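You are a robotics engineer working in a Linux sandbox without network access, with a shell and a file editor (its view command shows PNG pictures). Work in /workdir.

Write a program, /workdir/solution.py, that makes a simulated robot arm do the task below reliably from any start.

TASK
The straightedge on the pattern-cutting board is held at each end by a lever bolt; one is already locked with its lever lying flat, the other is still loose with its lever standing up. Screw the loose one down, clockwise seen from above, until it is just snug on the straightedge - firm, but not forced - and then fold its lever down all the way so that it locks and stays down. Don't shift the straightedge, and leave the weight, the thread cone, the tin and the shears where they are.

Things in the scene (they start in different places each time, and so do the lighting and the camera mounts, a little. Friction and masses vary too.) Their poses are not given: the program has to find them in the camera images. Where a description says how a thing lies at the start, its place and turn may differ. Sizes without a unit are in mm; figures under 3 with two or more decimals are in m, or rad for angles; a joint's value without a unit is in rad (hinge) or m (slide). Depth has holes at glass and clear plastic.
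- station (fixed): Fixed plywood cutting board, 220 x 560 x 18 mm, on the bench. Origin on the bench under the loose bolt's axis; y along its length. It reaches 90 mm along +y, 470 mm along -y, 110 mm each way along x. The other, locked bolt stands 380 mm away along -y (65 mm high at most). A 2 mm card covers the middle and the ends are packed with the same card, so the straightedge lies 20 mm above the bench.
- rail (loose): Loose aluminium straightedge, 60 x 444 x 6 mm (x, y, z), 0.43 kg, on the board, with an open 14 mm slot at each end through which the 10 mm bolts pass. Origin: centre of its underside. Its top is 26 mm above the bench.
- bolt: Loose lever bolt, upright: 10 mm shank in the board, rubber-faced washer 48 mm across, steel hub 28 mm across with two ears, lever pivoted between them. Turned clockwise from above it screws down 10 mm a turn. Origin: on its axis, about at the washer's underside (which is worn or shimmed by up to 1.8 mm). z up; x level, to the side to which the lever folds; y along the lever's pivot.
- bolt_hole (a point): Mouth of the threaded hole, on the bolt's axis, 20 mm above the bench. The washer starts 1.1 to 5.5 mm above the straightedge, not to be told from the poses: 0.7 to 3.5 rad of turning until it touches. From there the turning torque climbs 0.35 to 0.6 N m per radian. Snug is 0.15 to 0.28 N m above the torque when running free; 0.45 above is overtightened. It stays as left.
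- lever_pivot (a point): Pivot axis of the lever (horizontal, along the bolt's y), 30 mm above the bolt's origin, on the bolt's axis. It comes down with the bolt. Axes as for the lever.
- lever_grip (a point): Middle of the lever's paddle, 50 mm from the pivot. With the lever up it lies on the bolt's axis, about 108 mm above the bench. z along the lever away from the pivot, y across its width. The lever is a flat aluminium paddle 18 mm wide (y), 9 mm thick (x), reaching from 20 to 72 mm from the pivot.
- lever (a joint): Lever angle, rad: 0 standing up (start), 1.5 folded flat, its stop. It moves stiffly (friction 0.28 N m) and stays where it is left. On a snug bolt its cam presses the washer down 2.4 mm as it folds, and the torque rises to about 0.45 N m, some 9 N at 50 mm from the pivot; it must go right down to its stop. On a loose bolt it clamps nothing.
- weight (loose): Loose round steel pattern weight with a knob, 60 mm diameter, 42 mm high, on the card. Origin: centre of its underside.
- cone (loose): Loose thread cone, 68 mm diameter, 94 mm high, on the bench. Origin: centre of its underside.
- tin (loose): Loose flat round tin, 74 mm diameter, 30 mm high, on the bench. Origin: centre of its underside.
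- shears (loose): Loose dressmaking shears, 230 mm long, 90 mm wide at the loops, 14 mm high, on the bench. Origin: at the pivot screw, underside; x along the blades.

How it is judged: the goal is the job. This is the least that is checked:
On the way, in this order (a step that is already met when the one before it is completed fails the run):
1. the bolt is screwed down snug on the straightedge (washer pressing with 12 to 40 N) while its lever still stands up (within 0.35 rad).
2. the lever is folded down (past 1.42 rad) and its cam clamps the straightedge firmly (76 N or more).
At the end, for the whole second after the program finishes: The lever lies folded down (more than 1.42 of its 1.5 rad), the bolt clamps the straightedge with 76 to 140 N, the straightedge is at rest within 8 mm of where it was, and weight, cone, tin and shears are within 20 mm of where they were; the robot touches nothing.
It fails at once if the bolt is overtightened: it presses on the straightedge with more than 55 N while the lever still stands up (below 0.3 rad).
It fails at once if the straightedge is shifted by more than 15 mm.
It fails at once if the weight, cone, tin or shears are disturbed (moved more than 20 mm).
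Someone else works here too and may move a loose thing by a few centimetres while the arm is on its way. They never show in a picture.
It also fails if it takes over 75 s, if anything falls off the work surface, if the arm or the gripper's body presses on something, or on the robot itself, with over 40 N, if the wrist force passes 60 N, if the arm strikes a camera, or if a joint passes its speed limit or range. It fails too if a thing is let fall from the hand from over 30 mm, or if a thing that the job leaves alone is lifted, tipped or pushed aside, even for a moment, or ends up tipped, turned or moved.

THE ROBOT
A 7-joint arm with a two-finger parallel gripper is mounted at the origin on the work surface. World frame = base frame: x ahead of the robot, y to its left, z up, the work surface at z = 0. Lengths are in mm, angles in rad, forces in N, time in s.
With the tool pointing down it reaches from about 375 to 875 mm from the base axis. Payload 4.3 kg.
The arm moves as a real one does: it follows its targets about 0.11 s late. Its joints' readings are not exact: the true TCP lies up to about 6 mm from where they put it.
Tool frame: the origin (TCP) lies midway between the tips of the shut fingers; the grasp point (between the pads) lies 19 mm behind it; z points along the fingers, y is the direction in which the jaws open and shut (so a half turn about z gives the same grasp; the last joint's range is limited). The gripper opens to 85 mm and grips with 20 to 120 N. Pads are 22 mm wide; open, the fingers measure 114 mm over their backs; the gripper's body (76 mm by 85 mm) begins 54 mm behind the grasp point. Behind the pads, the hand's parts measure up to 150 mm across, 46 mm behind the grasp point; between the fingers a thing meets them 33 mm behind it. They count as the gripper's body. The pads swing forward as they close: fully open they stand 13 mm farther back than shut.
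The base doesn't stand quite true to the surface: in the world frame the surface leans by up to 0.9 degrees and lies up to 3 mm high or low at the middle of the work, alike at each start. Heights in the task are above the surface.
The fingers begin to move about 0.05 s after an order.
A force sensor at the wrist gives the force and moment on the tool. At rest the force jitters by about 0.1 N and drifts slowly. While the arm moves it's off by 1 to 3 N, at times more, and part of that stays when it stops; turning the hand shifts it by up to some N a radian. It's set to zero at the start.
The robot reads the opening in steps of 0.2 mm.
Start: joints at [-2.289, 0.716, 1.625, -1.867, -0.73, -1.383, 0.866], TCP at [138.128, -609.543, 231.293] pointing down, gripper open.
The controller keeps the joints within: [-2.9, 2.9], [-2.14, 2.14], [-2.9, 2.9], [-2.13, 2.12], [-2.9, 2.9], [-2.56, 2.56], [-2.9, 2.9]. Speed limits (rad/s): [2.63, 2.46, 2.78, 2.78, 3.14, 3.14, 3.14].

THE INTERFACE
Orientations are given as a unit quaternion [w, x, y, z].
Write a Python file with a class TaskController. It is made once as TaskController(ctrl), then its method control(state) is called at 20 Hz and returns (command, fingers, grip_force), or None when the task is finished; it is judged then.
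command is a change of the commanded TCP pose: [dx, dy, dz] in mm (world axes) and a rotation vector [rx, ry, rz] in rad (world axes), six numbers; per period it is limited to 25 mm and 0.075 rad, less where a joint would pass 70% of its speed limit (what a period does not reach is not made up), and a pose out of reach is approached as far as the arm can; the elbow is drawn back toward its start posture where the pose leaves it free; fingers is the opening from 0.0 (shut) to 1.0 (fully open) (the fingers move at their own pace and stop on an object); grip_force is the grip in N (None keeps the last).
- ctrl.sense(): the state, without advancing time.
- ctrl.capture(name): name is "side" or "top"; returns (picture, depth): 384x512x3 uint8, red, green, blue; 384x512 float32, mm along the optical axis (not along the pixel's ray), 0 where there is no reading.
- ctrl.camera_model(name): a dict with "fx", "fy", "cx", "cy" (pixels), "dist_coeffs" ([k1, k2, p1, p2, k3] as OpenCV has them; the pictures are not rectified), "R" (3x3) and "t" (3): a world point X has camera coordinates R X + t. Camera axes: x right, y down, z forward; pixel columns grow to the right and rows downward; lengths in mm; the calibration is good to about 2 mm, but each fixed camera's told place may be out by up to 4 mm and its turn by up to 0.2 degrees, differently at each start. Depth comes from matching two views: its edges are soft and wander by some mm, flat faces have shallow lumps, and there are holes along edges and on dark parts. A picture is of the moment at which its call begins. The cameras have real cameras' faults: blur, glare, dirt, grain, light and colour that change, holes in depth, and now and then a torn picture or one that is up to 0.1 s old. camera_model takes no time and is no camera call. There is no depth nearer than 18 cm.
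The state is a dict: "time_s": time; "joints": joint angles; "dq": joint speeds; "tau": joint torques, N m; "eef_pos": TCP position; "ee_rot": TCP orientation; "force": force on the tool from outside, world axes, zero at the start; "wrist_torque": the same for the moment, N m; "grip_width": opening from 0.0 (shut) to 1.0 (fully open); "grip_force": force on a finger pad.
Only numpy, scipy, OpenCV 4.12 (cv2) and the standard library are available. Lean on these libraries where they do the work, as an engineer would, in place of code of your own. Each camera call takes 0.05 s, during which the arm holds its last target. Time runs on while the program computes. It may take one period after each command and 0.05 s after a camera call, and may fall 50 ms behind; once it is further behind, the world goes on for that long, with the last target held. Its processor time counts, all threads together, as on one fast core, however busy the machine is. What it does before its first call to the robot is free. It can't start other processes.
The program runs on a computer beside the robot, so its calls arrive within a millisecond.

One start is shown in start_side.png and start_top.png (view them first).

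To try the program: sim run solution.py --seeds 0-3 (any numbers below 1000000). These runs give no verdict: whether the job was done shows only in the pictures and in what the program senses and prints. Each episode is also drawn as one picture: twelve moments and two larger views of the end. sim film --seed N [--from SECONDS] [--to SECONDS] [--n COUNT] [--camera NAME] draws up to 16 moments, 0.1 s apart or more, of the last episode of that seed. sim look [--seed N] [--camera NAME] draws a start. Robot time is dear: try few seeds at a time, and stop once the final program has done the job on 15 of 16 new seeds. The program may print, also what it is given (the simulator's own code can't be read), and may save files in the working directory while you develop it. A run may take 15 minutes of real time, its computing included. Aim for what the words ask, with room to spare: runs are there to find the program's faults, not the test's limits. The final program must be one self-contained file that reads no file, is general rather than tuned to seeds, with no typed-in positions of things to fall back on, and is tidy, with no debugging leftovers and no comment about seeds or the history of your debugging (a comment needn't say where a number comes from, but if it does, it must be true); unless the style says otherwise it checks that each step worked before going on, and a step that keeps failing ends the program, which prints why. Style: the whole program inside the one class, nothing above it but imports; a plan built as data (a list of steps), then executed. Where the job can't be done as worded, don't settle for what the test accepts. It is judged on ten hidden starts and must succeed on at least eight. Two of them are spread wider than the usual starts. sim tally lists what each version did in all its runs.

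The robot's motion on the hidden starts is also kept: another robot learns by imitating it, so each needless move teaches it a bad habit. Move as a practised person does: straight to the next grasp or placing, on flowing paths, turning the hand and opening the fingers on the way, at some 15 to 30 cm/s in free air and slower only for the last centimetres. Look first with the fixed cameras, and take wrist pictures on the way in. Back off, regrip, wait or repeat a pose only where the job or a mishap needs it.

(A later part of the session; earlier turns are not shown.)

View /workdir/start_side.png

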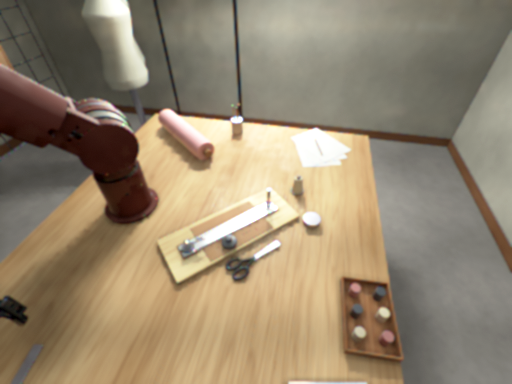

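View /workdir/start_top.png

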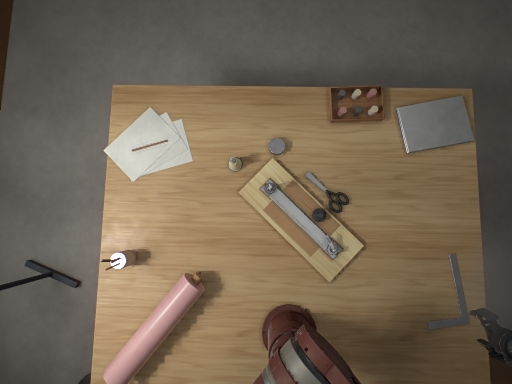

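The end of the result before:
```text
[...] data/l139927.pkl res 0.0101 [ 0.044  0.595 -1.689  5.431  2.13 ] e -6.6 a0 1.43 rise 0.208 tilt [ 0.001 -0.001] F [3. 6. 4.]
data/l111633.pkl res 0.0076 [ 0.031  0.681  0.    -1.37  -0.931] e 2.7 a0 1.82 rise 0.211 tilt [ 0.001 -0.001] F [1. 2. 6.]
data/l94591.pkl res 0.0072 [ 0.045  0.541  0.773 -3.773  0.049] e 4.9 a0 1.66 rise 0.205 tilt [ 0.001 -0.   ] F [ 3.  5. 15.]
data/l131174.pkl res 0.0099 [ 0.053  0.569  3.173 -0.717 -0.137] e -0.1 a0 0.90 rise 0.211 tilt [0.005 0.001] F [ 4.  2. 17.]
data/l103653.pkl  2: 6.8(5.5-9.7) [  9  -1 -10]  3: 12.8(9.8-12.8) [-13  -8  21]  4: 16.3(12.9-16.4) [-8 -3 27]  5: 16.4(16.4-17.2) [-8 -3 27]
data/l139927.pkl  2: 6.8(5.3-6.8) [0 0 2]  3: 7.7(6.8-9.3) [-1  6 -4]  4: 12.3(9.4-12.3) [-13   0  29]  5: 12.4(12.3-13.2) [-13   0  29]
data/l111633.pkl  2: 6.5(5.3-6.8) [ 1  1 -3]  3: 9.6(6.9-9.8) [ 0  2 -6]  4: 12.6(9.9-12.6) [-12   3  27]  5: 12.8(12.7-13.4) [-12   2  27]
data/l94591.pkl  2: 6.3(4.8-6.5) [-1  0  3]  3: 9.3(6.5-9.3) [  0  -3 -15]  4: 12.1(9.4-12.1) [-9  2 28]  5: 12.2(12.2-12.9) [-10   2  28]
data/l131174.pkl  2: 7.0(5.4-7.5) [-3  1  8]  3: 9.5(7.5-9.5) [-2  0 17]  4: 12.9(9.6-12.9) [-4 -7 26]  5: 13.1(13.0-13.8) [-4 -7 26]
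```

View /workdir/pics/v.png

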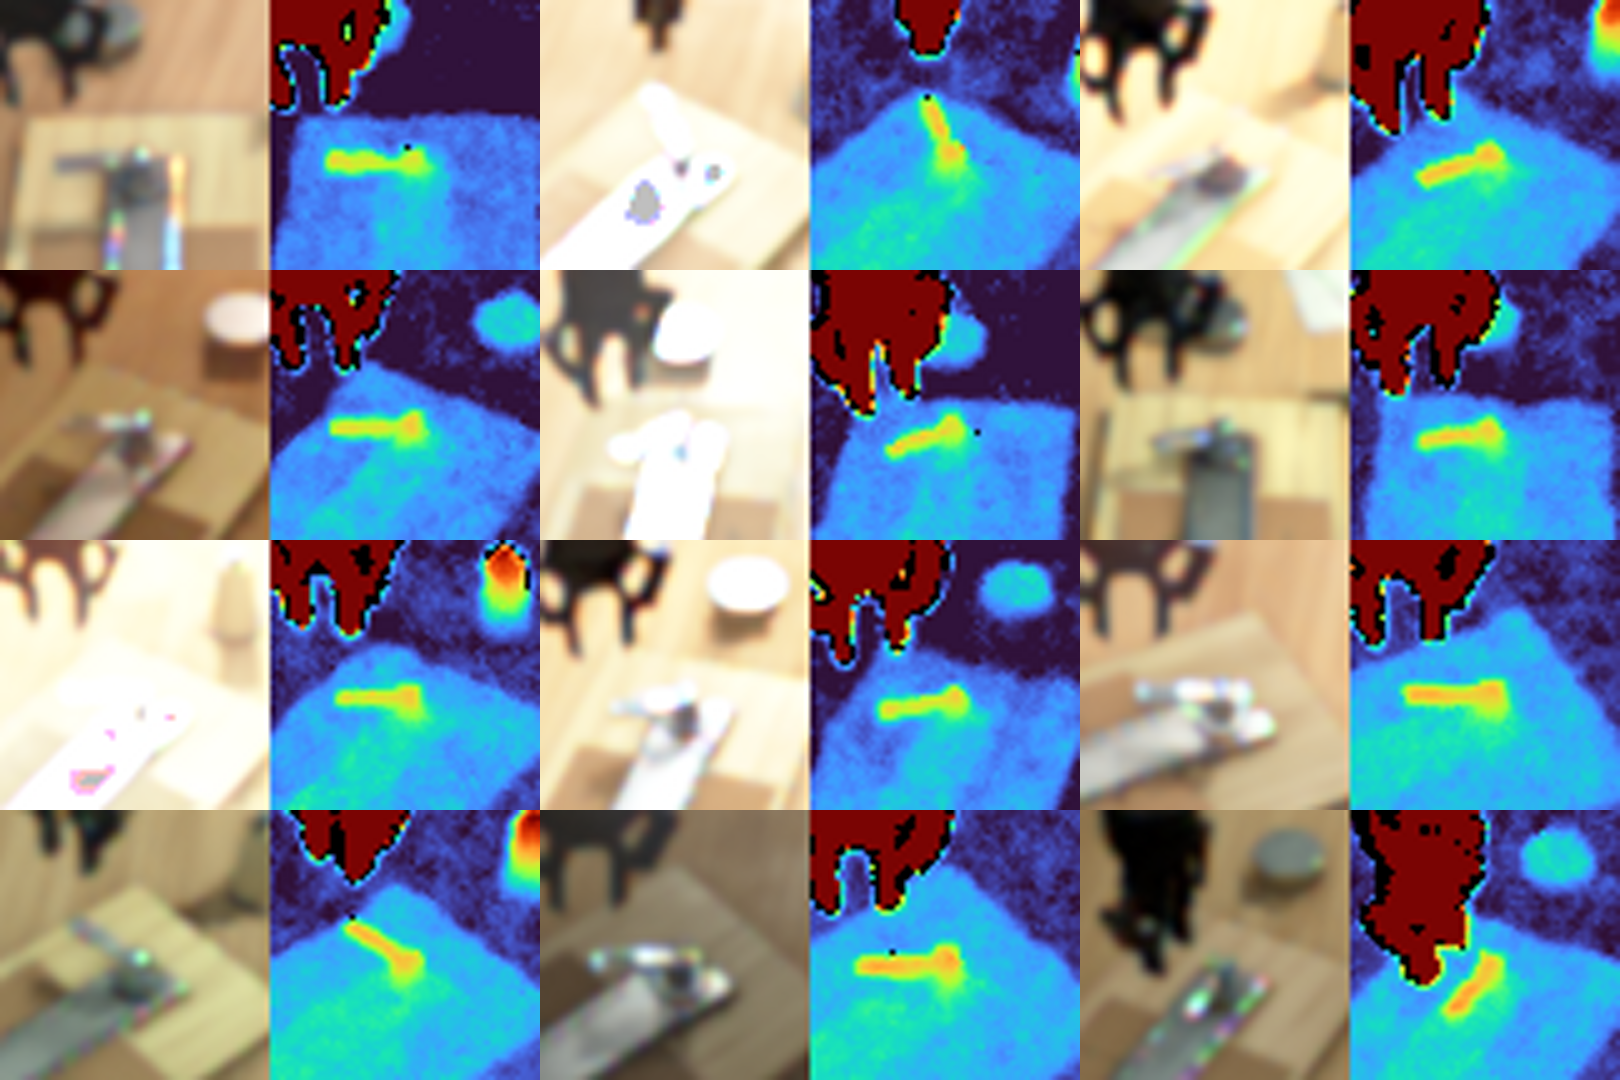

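```bash
cd /workdir; sed -n 1,325p solution.py; awk 'length>115' solution.py
```

```text
import cv2
import numpy as np
from scipy import ndimage, optimize
from scipy.spatial.transform import Rotation


class TaskController:
    """Screws the loose lever bolt snug, then folds its lever down to the stop.

    The hand points down throughout. The top camera finds the lever; centring,
    snugness, the folding side and the stop are felt with the wrist sensor.
    Each step is a generator that sets the targets and yields once per period.
    Units: mm, rad, s, N and N m.
    """

    class StepFailed(Exception):
        """A step could not be done; the message says why."""

    # Robot
    DT = 0.05
    TIME_LIMIT = 70.0
    FULL_OPENING = 85.0
    PAD_WIDTH = 22.0
    WRIST_LIMIT = 2.8       # usable range of the last joint
    # At each distance from the base: how far the hand can turn anticlockwise from radial.
    WIND_BACK = ([400.0, 590.0, 700.0, 850.0], [2.72, 3.82, 3.72, 3.33])
    ARM_OFFSET = (-3.5, 3.0, 0.0)   # typical difference between where a point is felt and seen
    SIDE_STIFFNESS = 8.0    # N per mm, with the lever gripped
    TORQUE_NOISE = 0.01
    YAW_SPEED = 1.4
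    TRAVEL_SPEED = 290.0

    # Bolt and lever
    PIVOT_HEIGHT = 58.5     # above the bench, with the bolt loose
    LEVER_LENGTH = 72.0
    LEVER_WIDTH = 18.0
    LEVER_THICKNESS = 9.0
    LEVER_STOP = 1.5
    LEAD = 10.0 / (2 * np.pi)
    TORQUE_SLOPE = 0.47     # per radian, once the washer touches
    SNUG_LIMIT = 0.28
    MAX_TURN = 5.0

    # Handling
    GRIP_RADIUS = 40.0      # pivot to fingertips while screwing
    PUSH_RADIUS = 56.0      # pivot to fingertip while folding
    PUSH_START = -0.04      # lever angle at which the push begins, just clear of the paddle
    ARRIVED = 7.0
    APPROACH_OPENING = 50.0
    CLEAR_OPENING = 34.0    # room for the lever to turn or tilt between the pads
    WEDGED_WIDTH = 14.0     # opening at which the paddle sits well askew
    SEATING_GRIP = 20.0
    FIRM_GRIP = 35.0
    LIGHT_GRIP = 11.0       # the pads slip before the stiff arm can load the bolt
    SCREW_SPEED = 0.9
    SNUG_TORQUE = 0.22
    TOUCH_FORCE = 1.5
    BUMP_FORCE = 12.0
    BLOCKED_FORCE = 16.0
    STOP_FORCE = 18.0

    def __init__(self, ctrl):
        self.ctrl = ctrl
        self.state = ctrl.sense()
        self.target_yaw = 0.0
        self.sync_targets()
        self.opening = self.FULL_OPENING
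        self.grip_limit = self.SEATING_GRIP
        self.free_readings = []         # (yaw, wrench) with nothing touched
        self.bias = np.zeros((3, 6))
        self.pivot = None               # the lever's pivot, in the arm's coordinates
        self.fold_heading = None        # where the lever is expected to fold to
        self.turned = 0.0               # how far the bolt has been screwed down
        self.torque_log = []            # (angle turned, torque, force along the tool's axes)
        self.plan = [
            ("find the lever", self.find_lever),
            ("reach for the lever", self.reach),
            ("grip the lever", self.grip),
            ("screw the bolt snug", self.screw),
            ("fold the lever", self.fold),
            ("withdraw", self.withdraw),
        ]
        self.execution = self.execute()

    def control(self, state):
        self.state = state
        try:
            next(self.execution)
        except StopIteration:
            return None
        pose = np.r_[self.target, 0.0, 0.0, self.target_yaw]
        command, self.commanded = pose - self.commanded, pose
        return command, self.opening / self.FULL_OPENING, self.grip_limit

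    def execute(self):
        for name, step in self.plan:
            try:
                for _ in step():
                    self.require(self.state["time_s"] < self.TIME_LIMIT, "out of time")
                    yield
            except self.StepFailed as reason:
                print(f"Stopped: could not {name}: {reason}.")
                return
        print("Done: the bolt is snug and its lever is locked.")

    def require(self, condition, reason):
        if not condition:
            raise self.StepFailed(reason)

    # ---- Steps ----

    def find_lever(self):
        camera = self.ctrl.camera_model("top")
        for _ in range(3):
            depths = np.array([self.ctrl.capture("top")[1] for _ in range(8)])
            found = self.locate_lever(camera, depths)
            yield
            if found is not None:
                self.pivot, self.fold_heading = found[0] + self.ARM_OFFSET, found[1]
                return
        raise self.StepFailed("no upright lever is seen on the board")

    def reach(self):
        """Curve past the base and sink over the lever, winding the wrist back on the way."""
        start, start_yaw = self.target.copy(), self.target_yaw
        goal = self.pivot + [0.0, 0.0, self.GRIP_RADIUS]
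        clear_z = self.pivot[2] + self.LEVER_LENGTH + 35.0
        radius, goal_radius = np.hypot(*start[:2]), np.hypot(*goal[:2])
        azimuth, goal_azimuth = np.arctan2(start[1], start[0]), np.arctan2(goal[1], goal[0])
        swing = goal_azimuth - azimuth
        most = goal_azimuth + np.interp(goal_radius, *self.WIND_BACK)
        turn = most - (most - self.fold_heading - np.pi / 2) % np.pi - start_yaw
        # Cutting inside the arc shortens the way and keeps the elbow high.
        cut = np.clip(goal_radius - 490.0, 0.0, 60.0)

        length = np.hypot(swing * max(radius, goal_radius), goal_radius - radius)
        travel = max(length / self.TRAVEL_SPEED, abs(turn) / self.YAW_SPEED - 0.2) + 0.7
        self.opening = self.APPROACH_OPENING
        for t in self.ticks(travel + 0.7):
            along = self.ramp(t, travel, 0.7)
            distance = radius + (goal_radius - radius) * along - 4 * cut * along * (1 - along)
            self.target = distance * self.level(azimuth + swing * along)
            self.target[2] = (start[2] + (clear_z - start[2]) * along
                              + (goal[2] - clear_z) * self.ramp(t - travel + 0.45, 1.0, 0.45))
            self.target_yaw = start_yaw + turn * self.ramp(t, travel + 0.2, 0.7)
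            yield
            if t < travel:
                self.learn_bias()
            else:
                self.require(np.linalg.norm(self.force()) < self.BUMP_FORCE, "the fingers met something")

        # Motion that a joint's speed limit cuts off is lost; once at rest, make up the shortfall.
        if np.linalg.norm(self.position() - goal) > self.ARRIVED:
            yield from self.ticks(0.7)
        if np.linalg.norm(self.position() - goal) > self.ARRIVED:
            self.sync_targets()
            yield from self.turn_open_hand(goal, start_yaw + turn - self.target_yaw)
            self.require(np.linalg.norm(self.position() - goal) < self.ARRIVED, "the arm did not get there")

    def grip(self):
        """Take the paddle by its flat faces; if it wedges askew, correct the heading and try again."""
        self.grip_limit = self.SEATING_GRIP
        for _ in range(4):
            yield from self.centre_jaws()
            yield from self.squeeze()
            self.require(self.width() > 6.0, "the jaws closed on nothing")
            if self.holds_flat():
                return
            skew = (np.arcsin(min(self.width() / np.hypot(self.LEVER_WIDTH, self.LEVER_THICKNESS), 1.0))
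                    - np.arctan2(self.LEVER_THICKNESS, self.LEVER_WIDTH))
            # The pads turn the bolt clockwise easily, so a wedged paddle mostly lies clockwise of them.
            self.fold_heading -= skew
            yield from self.turn_open_hand(self.position(), -skew)
        raise self.StepFailed("the paddle will not lie flat between the pads")

    def screw(self):
        """Turn clockwise until snug, taking a new hold if the wrist runs out of range."""
        while True:
            rise = yield from self.screw_stroke()
            if rise > self.SNUG_TORQUE - 0.03:
                break
            yield from self.turn_open_hand(self.pivot + [0.0, 0.0, self.GRIP_RADIUS], np.pi)
            yield from self.grip()
        print(f"Turned {self.turned:.2f} rad; the torque rose by {rise:.3f} N m.")
        self.require(rise < self.SNUG_LIMIT, "it ended up tighter than snug")

    def fold(self):
        """Push the lever over; if it will not give that way, it folds to the other side."""
        side, opening = self.level(self.fold_heading), self.LEVER_THICKNESS + 5.0
        yield from self.glide(self.push_pose(side, self.PUSH_START, opening), opening, 0.2)
        if not (yield from self.push_over(side)):
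            side, opening = -side, self.CLEAR_OPENING
            yield from self.glide(self.push_pose(side, self.PUSH_START, opening), opening, 0.7)
            self.require((yield from self.push_over(side)), "it gives to neither side")
        yield from self.press_home(side)

    def withdraw(self):
        yield from self.glide(self.target + [0.0, 0.0, 70.0], self.opening, 0.7)
        yield from self.ticks(0.15)
        self.require(np.linalg.norm(self.force()) < self.BUMP_FORCE, "the hand still touches something")

    # ---- Gripping ----

    def centre_jaws(self):
        """Close until one pad touches, then shift the hand by half the slack while closing on."""
        yield from self.tare()
        jaw_axis = self.level(self.yaw() + np.pi / 2)
        while abs(self.force() @ jaw_axis) < self.TOUCH_FORCE:
            if self.opening < self.LEVER_THICKNESS + 2.0 or self.state["grip_force"] > 5.0:
                return
            self.opening -= 1.8
            yield
        width = self.width()
        slack = max(width - self.LEVER_THICKNESS - 1.5, 0.0)
        lag = (self.target - self.position()) @ jaw_axis
        shift = (np.sign(self.force() @ jaw_axis) * slack / 2 - lag) * jaw_axis
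        start, duration = self.target.copy(), 0.2 + slack / 60.0
        for t in self.ticks(duration + 0.15):
            self.target = start + shift * self.ramp(t, duration, 0.1)
            self.opening = width - slack * self.ramp(t - 0.15, duration, 0.1)
            self.comply_in_yaw()
            yield

    def squeeze(self):
        """Build up the grip gently, giving way to the lever, until it lies flat or is wedged."""
        for _ in self.ticks(1.5):
            self.regulate_grip(self.SEATING_GRIP + 4.0)
            self.comply()
            self.comply_in_yaw()
            yield
            if self.holds_flat() or (self.holds() and self.width() > self.WEDGED_WIDTH):
                return

    def regulate_grip(self, force):
        """Trim the opening towards this force on the pads, without letting the paddle prise them apart."""
        widest = max(self.opening - 0.3, self.LEVER_THICKNESS)
        self.opening = np.clip(self.opening + 0.017 * (self.state["grip_force"] - force), 0.0, widest)

    def holds(self):
        return self.state["grip_force"] > 0.75 * self.SEATING_GRIP

    def holds_flat(self):
        return self.holds() and self.width() < self.LEVER_THICKNESS + 1.0

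    def turn_open_hand(self, centre, turn):
        """Let go and turn the hand about the lever."""
        yield from self.glide(centre, max(self.opening, self.CLEAR_OPENING), 0.25)
        start_yaw, duration = self.target_yaw, abs(turn) / self.YAW_SPEED + 0.4
        for t in self.ticks(duration + 0.1):
            self.target_yaw = start_yaw + turn * self.ramp(t, duration, 0.4)
            yield

    # ---- Screwing ----

    def screw_stroke(self):
        """Turn with one hold, until snug or the end of the wrist's range. Returns the torque's rise."""
        first_yaw = self.yaw()
        zero_yaw = first_yaw + self.turned
        self.grip_limit = self.FIRM_GRIP
        track, speed, periods_still = [], 0.0, 0
        while periods_still < 3:
            yaw, force = self.yaw(), self.force()
            self.turned = zero_yaw - yaw
            track.append((yaw, *(self.position() + force / self.SIDE_STIFFNESS)[:2]))
            off_centre = self.pad_offset(track)
            push, moment = self.wrench().reshape(2, 3) @ self.tool_axes()
            torque = (off_centre * push[1] - self.LEAD * push[2]) / 1000.0 - moment[2]
            if first_yaw - yaw > 0.07 and torque > -0.04 and speed > 0.0:
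                self.torque_log.append((self.turned, torque, *push))
            self.require(self.turned < self.MAX_TURN, "it keeps running free")
            self.require(6.0 < self.width() < self.WEDGED_WIDTH, "the lever slipped in the jaws")

            touch_angle, slope = self.fit_torque_ramp()
            rise = slope * (self.turned - touch_angle)
            to_snug = touch_angle + self.SNUG_TORQUE / slope - (zero_yaw - self.target_yaw)
            to_go = min(to_snug, self.WRIST_LIMIT - self.state["joints"][6] - (yaw - self.target_yaw))
            if to_go < 0.01:
                speed, periods_still = 0.0, periods_still + 1
            else:
                speed = min(self.SCREW_SPEED, 0.25 + 2.2 * to_go, speed + 1.5 * self.DT)
            step = speed * self.DT
            self.target_yaw -= step
            self.target += step * (off_centre * self.level(self.target_yaw + np.pi / 2) - [0.0, 0.0, self.LEAD])
            self.comply()
            held_width = min(self.LEVER_WIDTH, (self.LEVER_WIDTH + self.PAD_WIDTH) / 2 - abs(off_centre))
            self.regulate_grip(self.LIGHT_GRIP + 900.0 * rise / held_width)
            yield

        self.pivot[:2] = (self.position() + off_centre * self.level(self.yaw()))[:2]
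        self.pivot[2] -= self.LEAD * (first_yaw - self.yaw())
        jaw_heading = self.yaw() + np.pi / 2
        carried = self.fold_heading + self.yaw() - first_yaw
        self.fold_heading = jaw_heading + np.pi * np.round((carried - jaw_heading) / np.pi)
        return rise

    def fit_torque_ramp(self):
        """The angle at which the washer touched, and the torque's slope from there on.

        The torque is modelled as level and then climbing, plus small shares of the force on
        the hand. Until it climbs, the touch comes out at about the present angle.
        """
        if len(self.torque_log) < 5:
            return self.turned, self.TORQUE_SLOPE
        log = np.array(self.torque_log)
        expected = np.array([0.04, self.TORQUE_SLOPE, 0.0, 0.0, 0.0])
        trust = self.TORQUE_NOISE / np.array([0.04, 0.06, 0.001, 0.003, 0.0004])
        values = np.r_[log[:, 1], trust * expected]
        fits = []
        for touch_angle in self.turned - np.arange(0.0, min(self.turned, 0.9), 0.015):
            design = np.c_[np.ones(len(log)), np.maximum(log[:, 0] - touch_angle, 0.0), log[:, 2:]]
            solution, error = np.linalg.lstsq(np.r_[design, np.diag(trust)], values, rcond=None)[:2]
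            fits.append((error[0], touch_angle, max(solution[1], 0.25)))
        return min(fits)[1:]

    @staticmethod
    def pad_offset(track):
        """How far along the pads the bolt's axis lies: the radius of the circle the hand is led on."""
        track = np.array(track)
        along = np.c_[np.cos(track[:, 0]), np.sin(track[:, 0])]
        along -= along.mean(axis=0)
        return np.clip(-np.sum(along * track[:, 1:]) / (np.sum(along ** 2) + 0.15), -14.0, 14.0)

    # ---- Folding ----

    def push_over(self, side):
```

```bash
cd /workdir; cat > ed.py <<'E'
s=open('solution.py').read()
def rep(a,b):
    global s
    assert s.count(a)==1,a
    s=s.replace(a,b)
rep('''            if rise > self.SNUG_TORQUE - 0.03:
''','''            wrist_spent = self.state["joints"][6] > self.WRIST_LIMIT - 0.15
            if rise > self.SNUG_TORQUE - 0.03 or not wrist_spent:
''')
rep('rise < self.SNUG_LIMIT, "it ended up tighter than snug"','self.SNUG_RANGE[0] < rise < self.SNUG_RANGE[1], "the torque ended outside the snug range"')
rep("SNUG_LIMIT = 0.28","SNUG_RANGE = (0.15, 0.28)")
rep("WRIST_LIMIT = 2.8 ","WRIST_LIMIT = 2.78")
rep("            held_width =","            # Grip harder as the torque climbs, and more so if the pads cover only part of the paddle.\n            held_width =")
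rep("ARRIVED = 7.0","ARRIVED = 7.0           # distance from a goal that counts as being there")
open('solution.py','w').write(s)
E
python3 ed.py; sim run solution.py --seeds 100-107 | grep -v printed
```

```text
seed 100: ran (20.62 s, 0.07 s of it while the program computed)
  peaks (forces smoothed over 0.04 s; joint_speed as a share of its limit): {'wrist_N': 29.03, 'joint_speed': 0.43}
    Turned 2.85 rad; the torque rose by 0.216 N m.
    The lever stopped at about 1.56 rad under 27 N.
    Done: the bolt is snug and its lever is locked.
seed 101: ran (15.06 s, 0.06 s of it while the program computed)
  peaks (forces smoothed over 0.04 s; joint_speed as a share of its limit): {'wrist_N': 32.62, 'joint_speed': 0.27}
    Turned 2.53 rad; the torque rose by 0.217 N m.
    The lever stopped at about 1.52 rad under 30 N.
    Done: the bolt is snug and its lever is locked.
seed 102: ran (15.0 s, 0.05 s of it while the program computed)
  peaks (forces smoothed over 0.04 s; joint_speed as a share of its limit): {'wrist_N': 25.74, 'joint_speed': 0.44}
    Turned 1.62 rad; the torque rose by 0.219 N m.
    The lever stopped at about 1.54 rad under 25 N.
    Done: the bolt is snug and its lever is locked.
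seed 103: ran (15.12 s, 0.07 s of it while the program computed)
  peaks (forces smoothed over 0.04 s; joint_speed as a share of its limit): {'wrist_N': 25.47, 'joint_speed': 0.51}
    Turned 1.45 rad; the torque rose by 0.214 N m.
    The lever stopped at about 1.63 rad under 25 N.
    Done: the bolt is snug and its lever is locked.
seed 104: ran (14.85 s)
  peaks (forces smoothed over 0.04 s; joint_speed as a share of its limit): {'wrist_N': 27.62, 'joint_speed': 0.26}
    Turned 1.36 rad; the torque rose by 0.210 N m.
    The lever stopped at about 1.58 rad under 27 N.
    Done: the bolt is snug and its lever is locked.
seed 105: ran (16.25 s, 0.05 s of it while the program computed)
  peaks (forces smoothed over 0.04 s; joint_speed as a share of its limit): {'wrist_N': 30.06, 'joint_speed': 0.25}
    Turned 3.08 rad; the torque rose by 0.209 N m.
    The lever stopped at about 1.47 rad under 30 N.
    Done: the bolt is snug and its lever is locked.
seed 106: ran (15.61 s, 0.06 s of it while the program computed)
  peaks (forces smoothed over 0.04 s; joint_speed as a share of its limit): {'wrist_N': 29.81, 'joint_speed': 0.58}
    Turned 3.13 rad; the torque rose by 0.216 N m.
    The lever stopped at about 1.59 rad under 28 N.
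    Done: the bolt is snug and its lever is locked.
seed 107: ran (15.22 s, 0.07 s of it while the program computed)
  peaks (forces smoothed over 0.04 s; joint_speed as a share of its limit): {'wrist_N': 28.45, 'joint_speed': 0.3}
    Turned 3.08 rad; the torque rose by 0.209 N m.
    The lever stopped at about 1.46 rad under 29 N.
    Done: the bolt is snug and its lever is locked.
seed 100 drawn, picture: /workdir/pics/film_52_100.png
seed 101 drawn, picture: /workdir/pics/film_52_101.png
seed 102 drawn, picture: /workdir/pics/film_52_102.png
seed 103 drawn, picture: /workdir/pics/film_52_103.png
seed 104 drawn, picture: /workdir/pics/film_52_104.png
seed 105 drawn, picture: /workdir/pics/film_52_105.png
seed 106 drawn, picture: /workdir/pics/film_52_106.png
seed 107 drawn, picture: /workdir/pics/film_52_107.png
8 run
```

```bash
cd /workdir; sim run solution.py --seeds 108-115 | grep -v -E "printed|drawn"; python3 - <<'E'
import cv2,glob,numpy as np
T=[]
for s in range(100,116):
    im=cv2.imread(glob.glob(f'pics/film_*_{s}.png')[0])
    a=cv2.resize(im[:225,:300],(600,450),interpolation=cv2.INTER_CUBIC)[150:370,170:450];b=im[675:,600:][150:370,170:450]
    t=np.hstack([a,b]);cv2.putText(t,str(s),(5,18),0,.6,(255,0,0),2);T.append(cv2.resize(t,None,fx=1.7,fy=1.7,interpolation=cv2.INTER_CUBIC))
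for k in (0,1):cv2.imwrite(f'pics/end{k}.png',np.vstack([np.hstack(T[i:i+2]) for i in range(8*k,8*k+8,2)]))
E
sim tally
```

View /workdir/pics/end0.png

View /workdir/pics/end1.png

```text
seed 108: ran (16.15 s)
  peaks (forces smoothed over 0.04 s; joint_speed as a share of its limit): {'wrist_N': 29.66, 'joint_speed': 0.32}
    Turned 2.43 rad; the torque rose by 0.220 N m.
    The lever stopped at about 1.61 rad under 28 N.
    Done: the bolt is snug and its lever is locked.
seed 109: ran (15.2 s, 0.05 s of it while the program computed)
  peaks (forces smoothed over 0.04 s; joint_speed as a share of its limit): {'wrist_N': 31.03, 'joint_speed': 0.36}
    Turned 1.75 rad; the torque rose by 0.209 N m.
    The lever stopped at about 1.55 rad under 28 N.
    Done: the bolt is snug and its lever is locked.
seed 110: ran (15.2 s)
  peaks (forces smoothed over 0.04 s; joint_speed as a share of its limit): {'wrist_N': 38.31, 'joint_speed': 0.27}
    Turned 2.28 rad; the torque rose by 0.216 N m.
    The lever stopped at about 1.49 rad under 37 N.
    Done: the bolt is snug and its lever is locked.
seed 111: ran (15.56 s, 0.06 s of it while the program computed)
  peaks (forces smoothed over 0.04 s; joint_speed as a share of its limit): {'wrist_N': 27.36, 'joint_speed': 0.31}
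    Turned 1.48 rad; the torque rose by 0.219 N m.
    The lever stopped at about 1.67 rad under 26 N.
    Done: the bolt is snug and its lever is locked.
seed 112: ran (16.11 s, 0.06 s of it while the program computed)
  peaks (forces smoothed over 0.04 s; joint_speed as a share of its limit): {'wrist_N': 28.87, 'joint_speed': 0.29}
    Turned 2.63 rad; the torque rose by 0.217 N m.
    The lever stopped at about 1.54 rad under 28 N.
    Done: the bolt is snug and its lever is locked.
seed 113: ran (18.17 s, 0.07 s of it while the program computed)
  peaks (forces smoothed over 0.04 s; joint_speed as a share of its limit): {'wrist_N': 29.88, 'joint_speed': 0.38}
    Turned 2.70 rad; the torque rose by 0.219 N m.
    The lever stopped at about 1.60 rad under 28 N.
    Done: the bolt is snug and its lever is locked.
seed 114: ran (18.65 s)
  peaks (forces smoothed over 0.04 s; joint_speed as a share of its limit): {'wrist_N': 31.01, 'joint_speed': 0.4}
    Turned 2.74 rad; the torque rose by 0.217 N m.
    The lever stopped at about 1.54 rad under 28 N.
    Done: the bolt is snug and its lever is locked.
seed 115: ran (16.41 s, 0.06 s of it while the program computed)
  peaks (forces smoothed over 0.04 s; joint_speed as a share of its limit): {'wrist_N': 24.38, 'joint_speed': 0.35}
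    Turned 1.63 rad; the torque rose by 0.214 N m.
    The lever stopped at about 1.57 rad under 21 N.
    Done: the bolt is snug and its lever is locked.
8 run
version 1, grab.py: 4 runs, on seeds 0-3; peak wrist force 0 N, highest fall 0 mm, largest shift of a thing to be left alone 0 mm
version 2, grab.py: 6 runs, on seeds 4-9; peak wrist force 0 N, highest fall 0 mm, largest shift of a thing to be left alone 0 mm
version 3, e1.py: 1 runs, on seeds 0; peak wrist force 32 N, highest fall 0 mm, largest shift of a thing to be left alone 0 mm
version 4, dev.py: 2 runs, on seeds 0-1; peak wrist force 38 N, highest fall 0 mm, largest shift of a thing to be left alone 0 mm
version 5, dev.py: 8 runs, on seeds 2-9; peak wrist force 36 N, highest fall 0 mm, largest shift of a thing to be left alone 0 mm
version 6, dev.py: 6 runs, on seeds 0,2-4,8-9; peak wrist force 49 N, highest fall 0 mm, largest shift of a thing to be left alone 0 mm
version 7, dev.py: 4 runs, on seeds 0,3,6,9; peak wrist force 31 N, highest fall 0 mm, largest shift of a thing to be left alone 0 mm
version 8, stress.py: 6 runs, on seeds 1-2,4-5,7-8; peak wrist force 62 N, highest fall 0 mm, largest shift of a thing to be left alone 2 mm
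version 9, stress.py: 2 runs, on seeds 2,7; peak wrist force 48 N, highest fall 0 mm, largest shift of a thing to be left alone 0 mm
version 10, stress.py: 1 runs, on seeds 2; peak wrist force 28 N, highest fall 0 mm, largest shift of a thing to be left alone 0 mm
version 11, dev.py: 4 runs, on seeds 10-13; peak wrist force 32 N, highest fall 0 mm, largest shift of a thing to be left alone 0 mm
version 12, solution.py as it stands: 16 runs, on seeds 100-115; peak wrist force 38 N, highest fall 0 mm, largest shift of a thing to be left alone 0 mm
```

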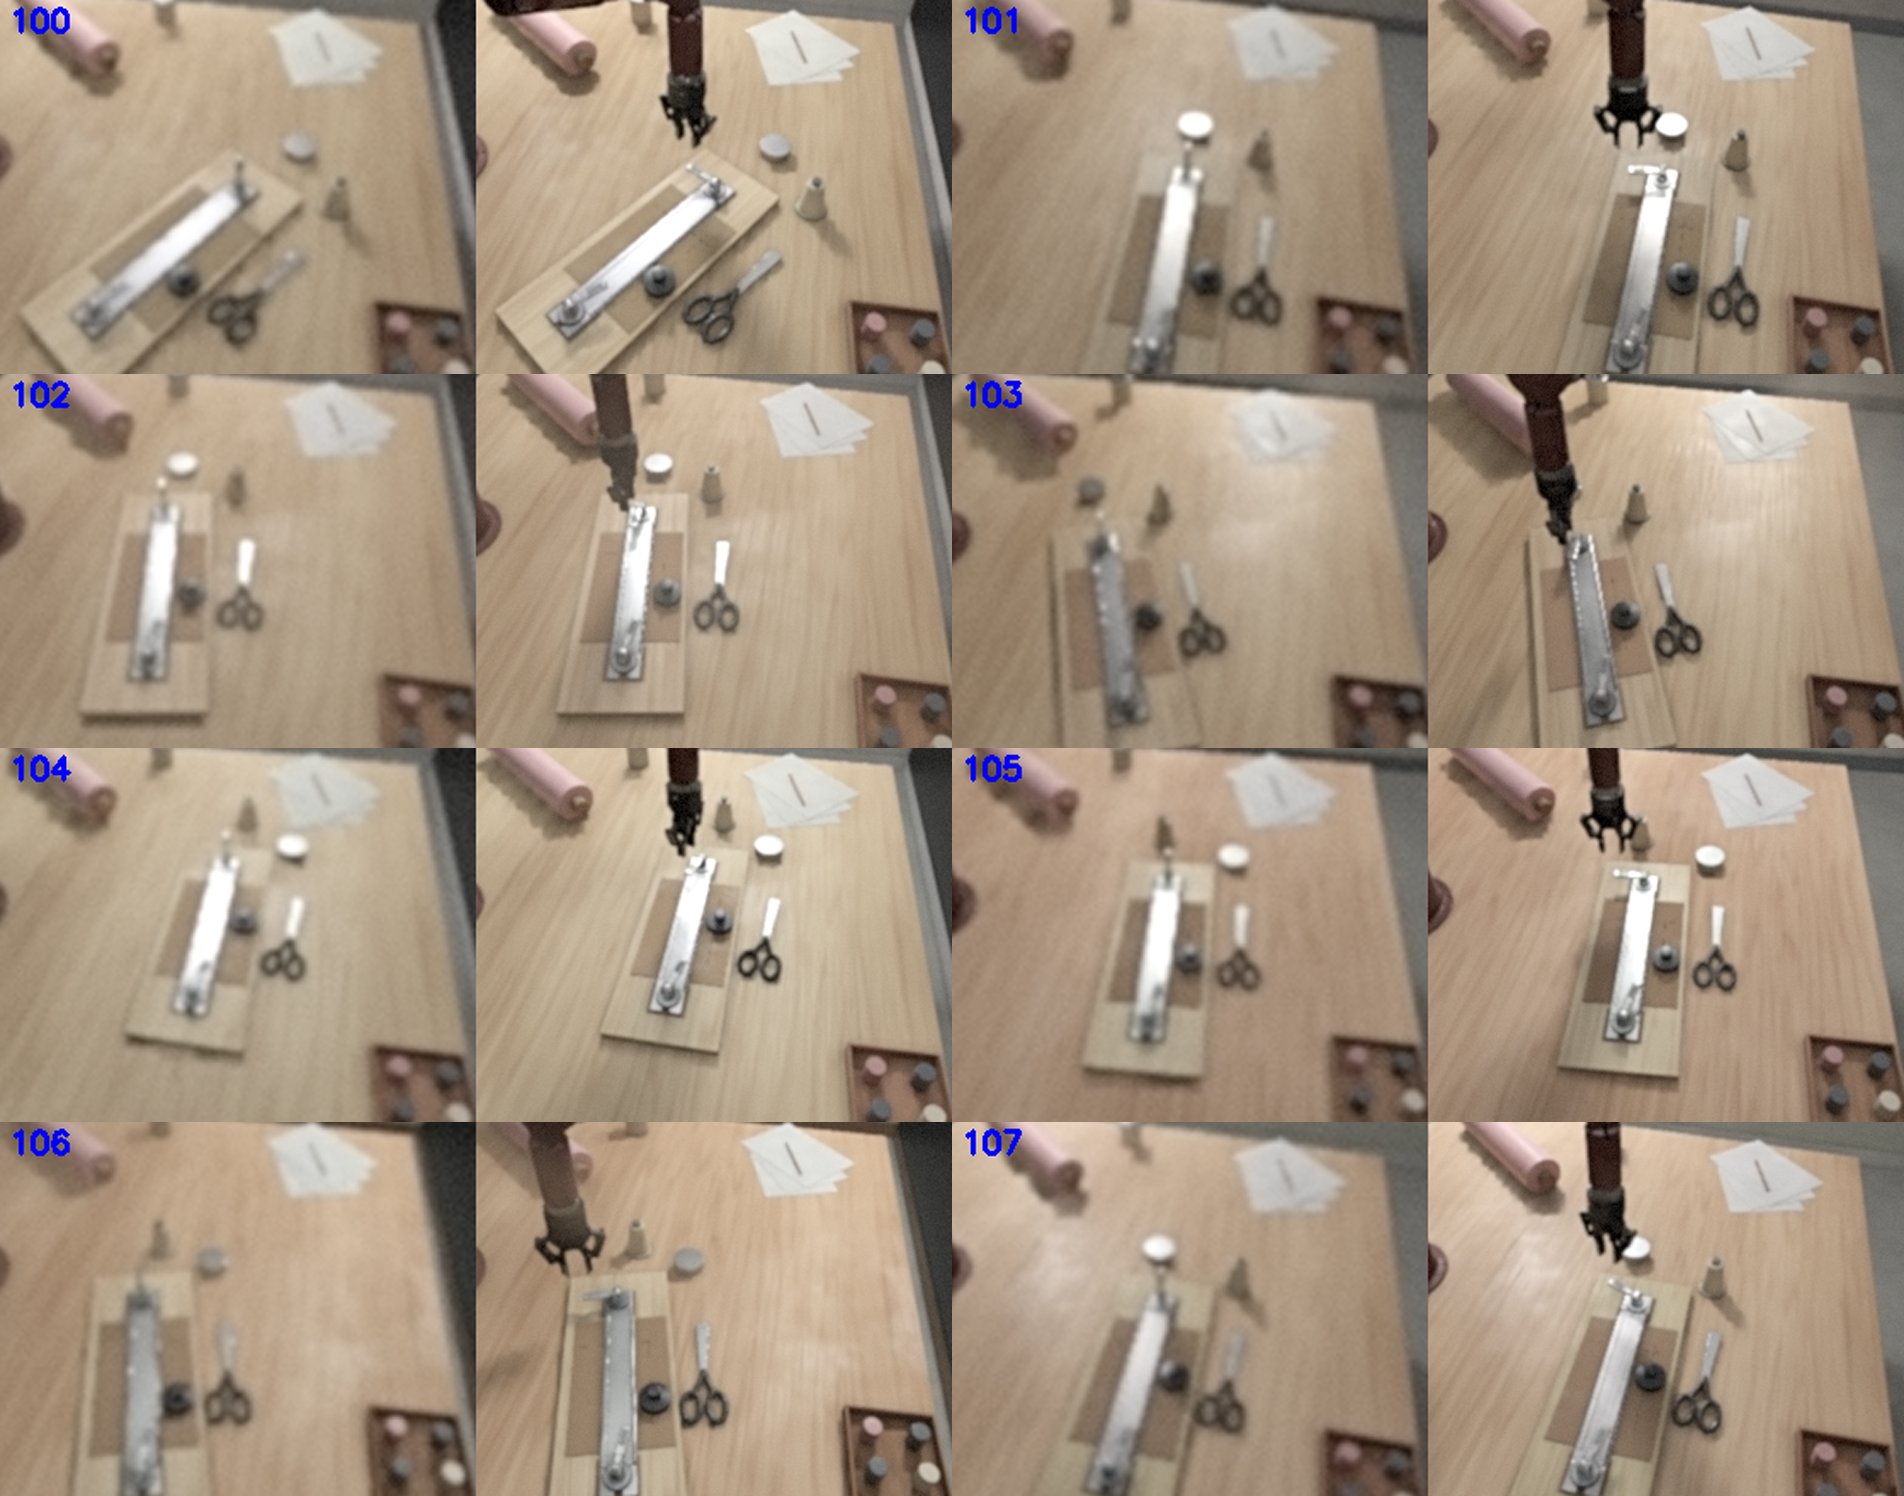

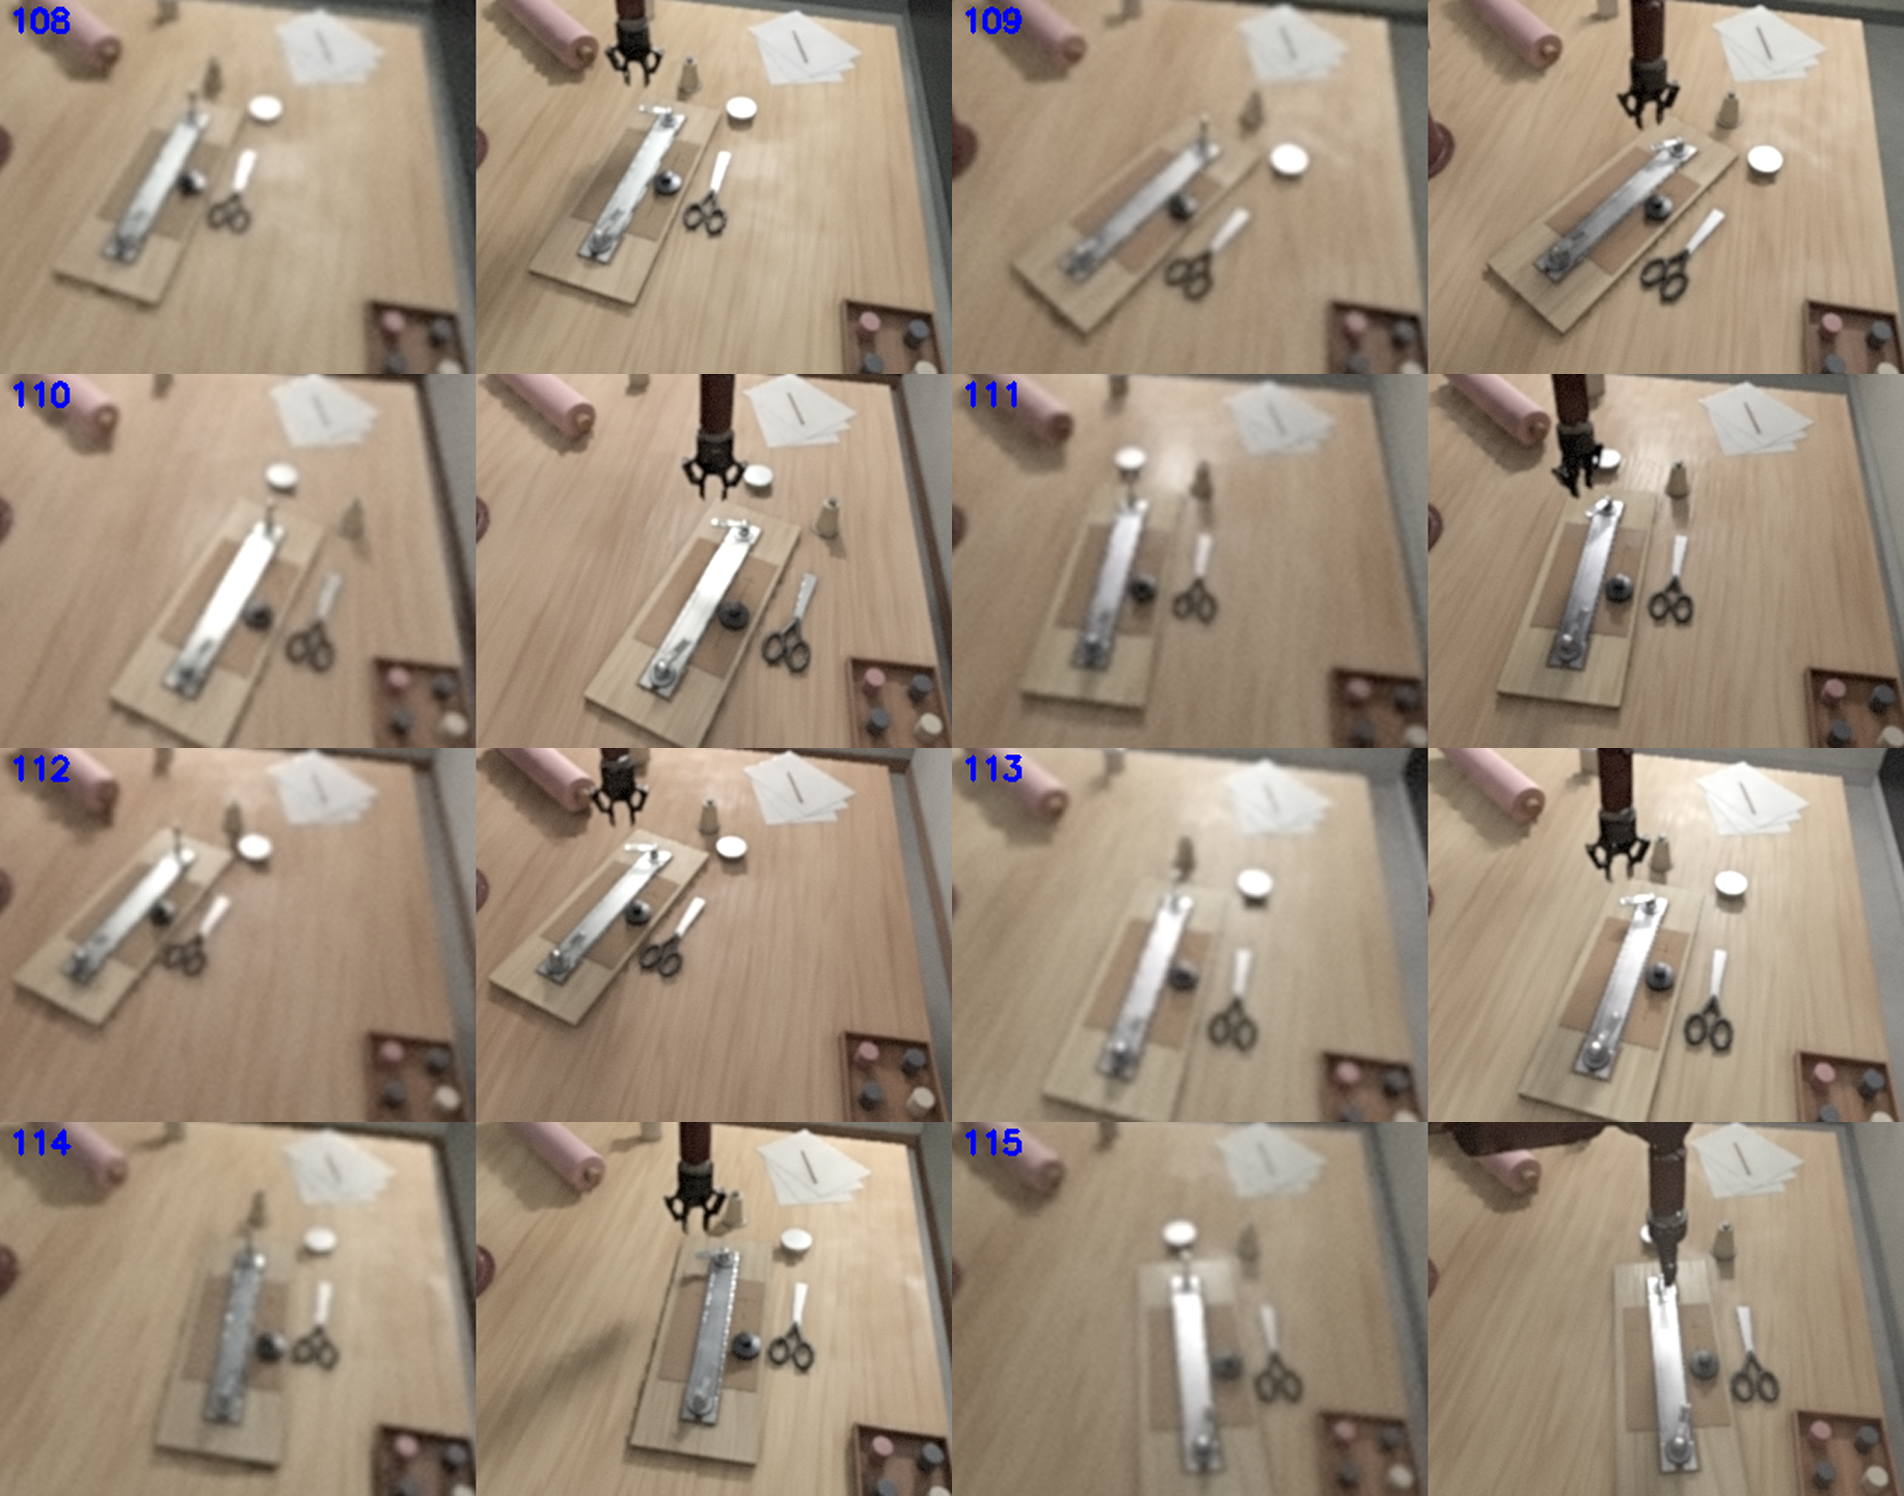

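```bash
cd /workdir; for s in 100 113 114; do sim film --seed $s --from 5 --to 14 --n 16 --camera side; done | tee f.txt; python3 - <<'E'
import re,cv2
for f in re.findall(r'/workdir\S+png',open('/workdir/f.txt').read()):print(f,cv2.imread(f).shape)
import numpy as np
rows=[]
for f,(cx,cy) in zip(re.findall(r'/workdir\S+png',open('/workdir/f.txt').read()),((312,235),(298,222),(317,208))):
    im=cv2.imread(f);w=im.shape[1]//4;h=im.shape[0]//4;k=w/600;T=[]
    for i in range(16):
        t=im[i//4*h:(i//4+1)*h,i%4*w:(i%4+1)*w][int((cy-50)*k):int((cy+40)*k),int((cx-40)*k):int((cx+40)*k)]
        t=cv2.resize(t,(230,260),interpolation=cv2.INTER_CUBIC);cv2.putText(t,'%.1f'%(5+.6*i),(3,16),0,.55,(255,0,0),2);T.append(t)
    rows+=[np.hstack(T[:8]),np.hstack(T[8:])]
cv2.imwrite('/workdir/pics/v.png',np.vstack(rows))
E
```

View /workdir/pics/v.png

```text
picture: /workdir/pics/part_0_100.png
picture: /workdir/pics/part_1_113.png
picture: /workdir/pics/part_2_114.png
/workdir/pics/part_0_100.png (900, 1200, 3)
/workdir/pics/part_1_113.png (900, 1200, 3)
/workdir/pics/part_2_114.png (900, 1200, 3)
```

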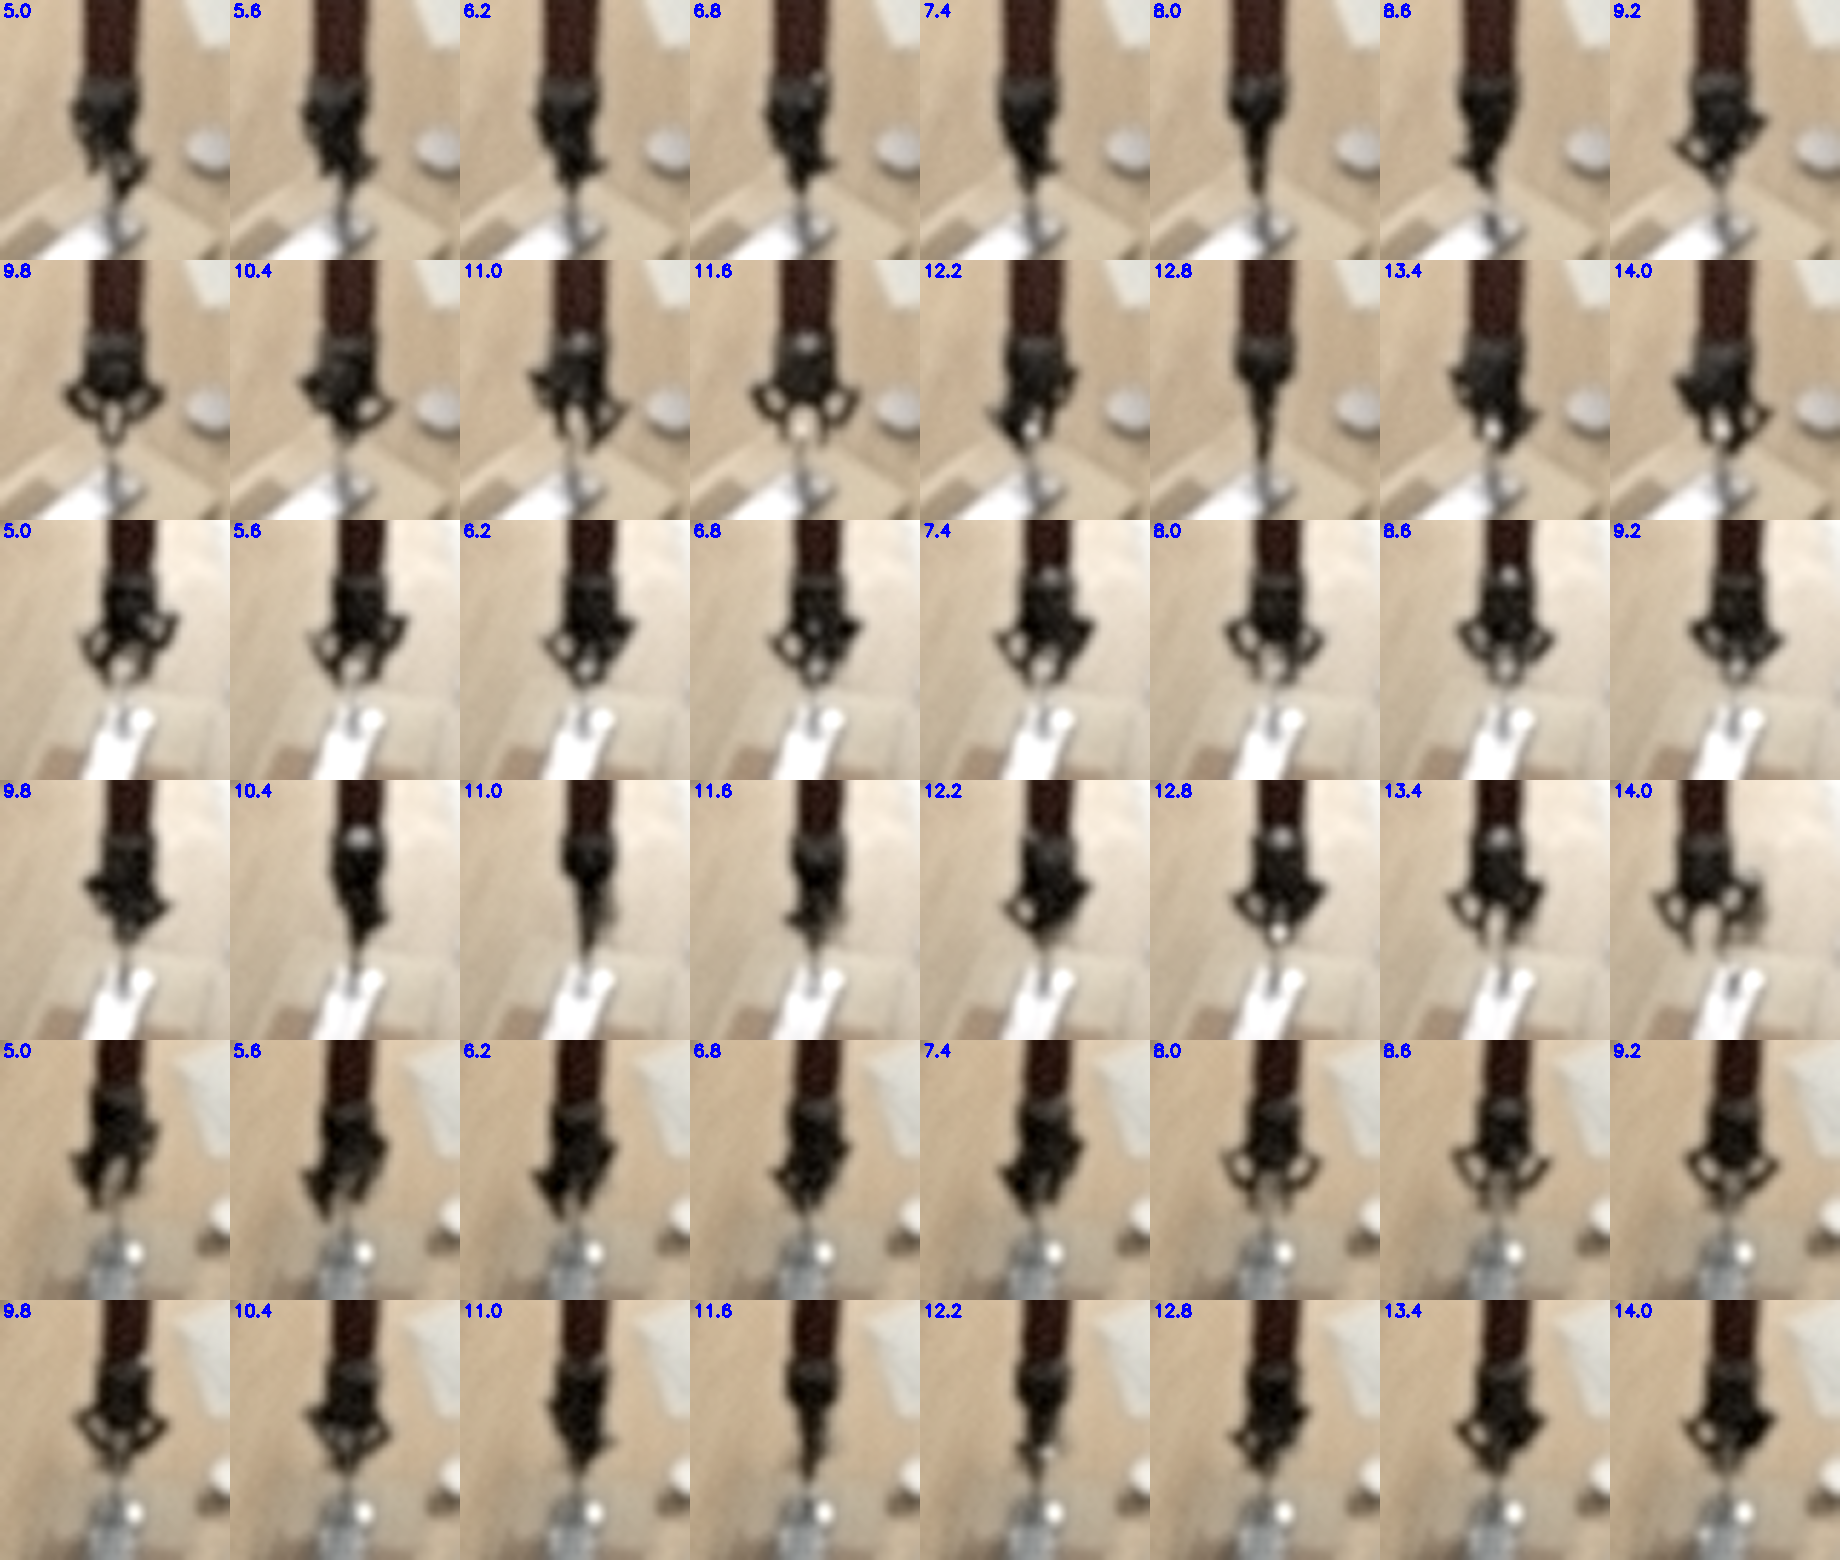

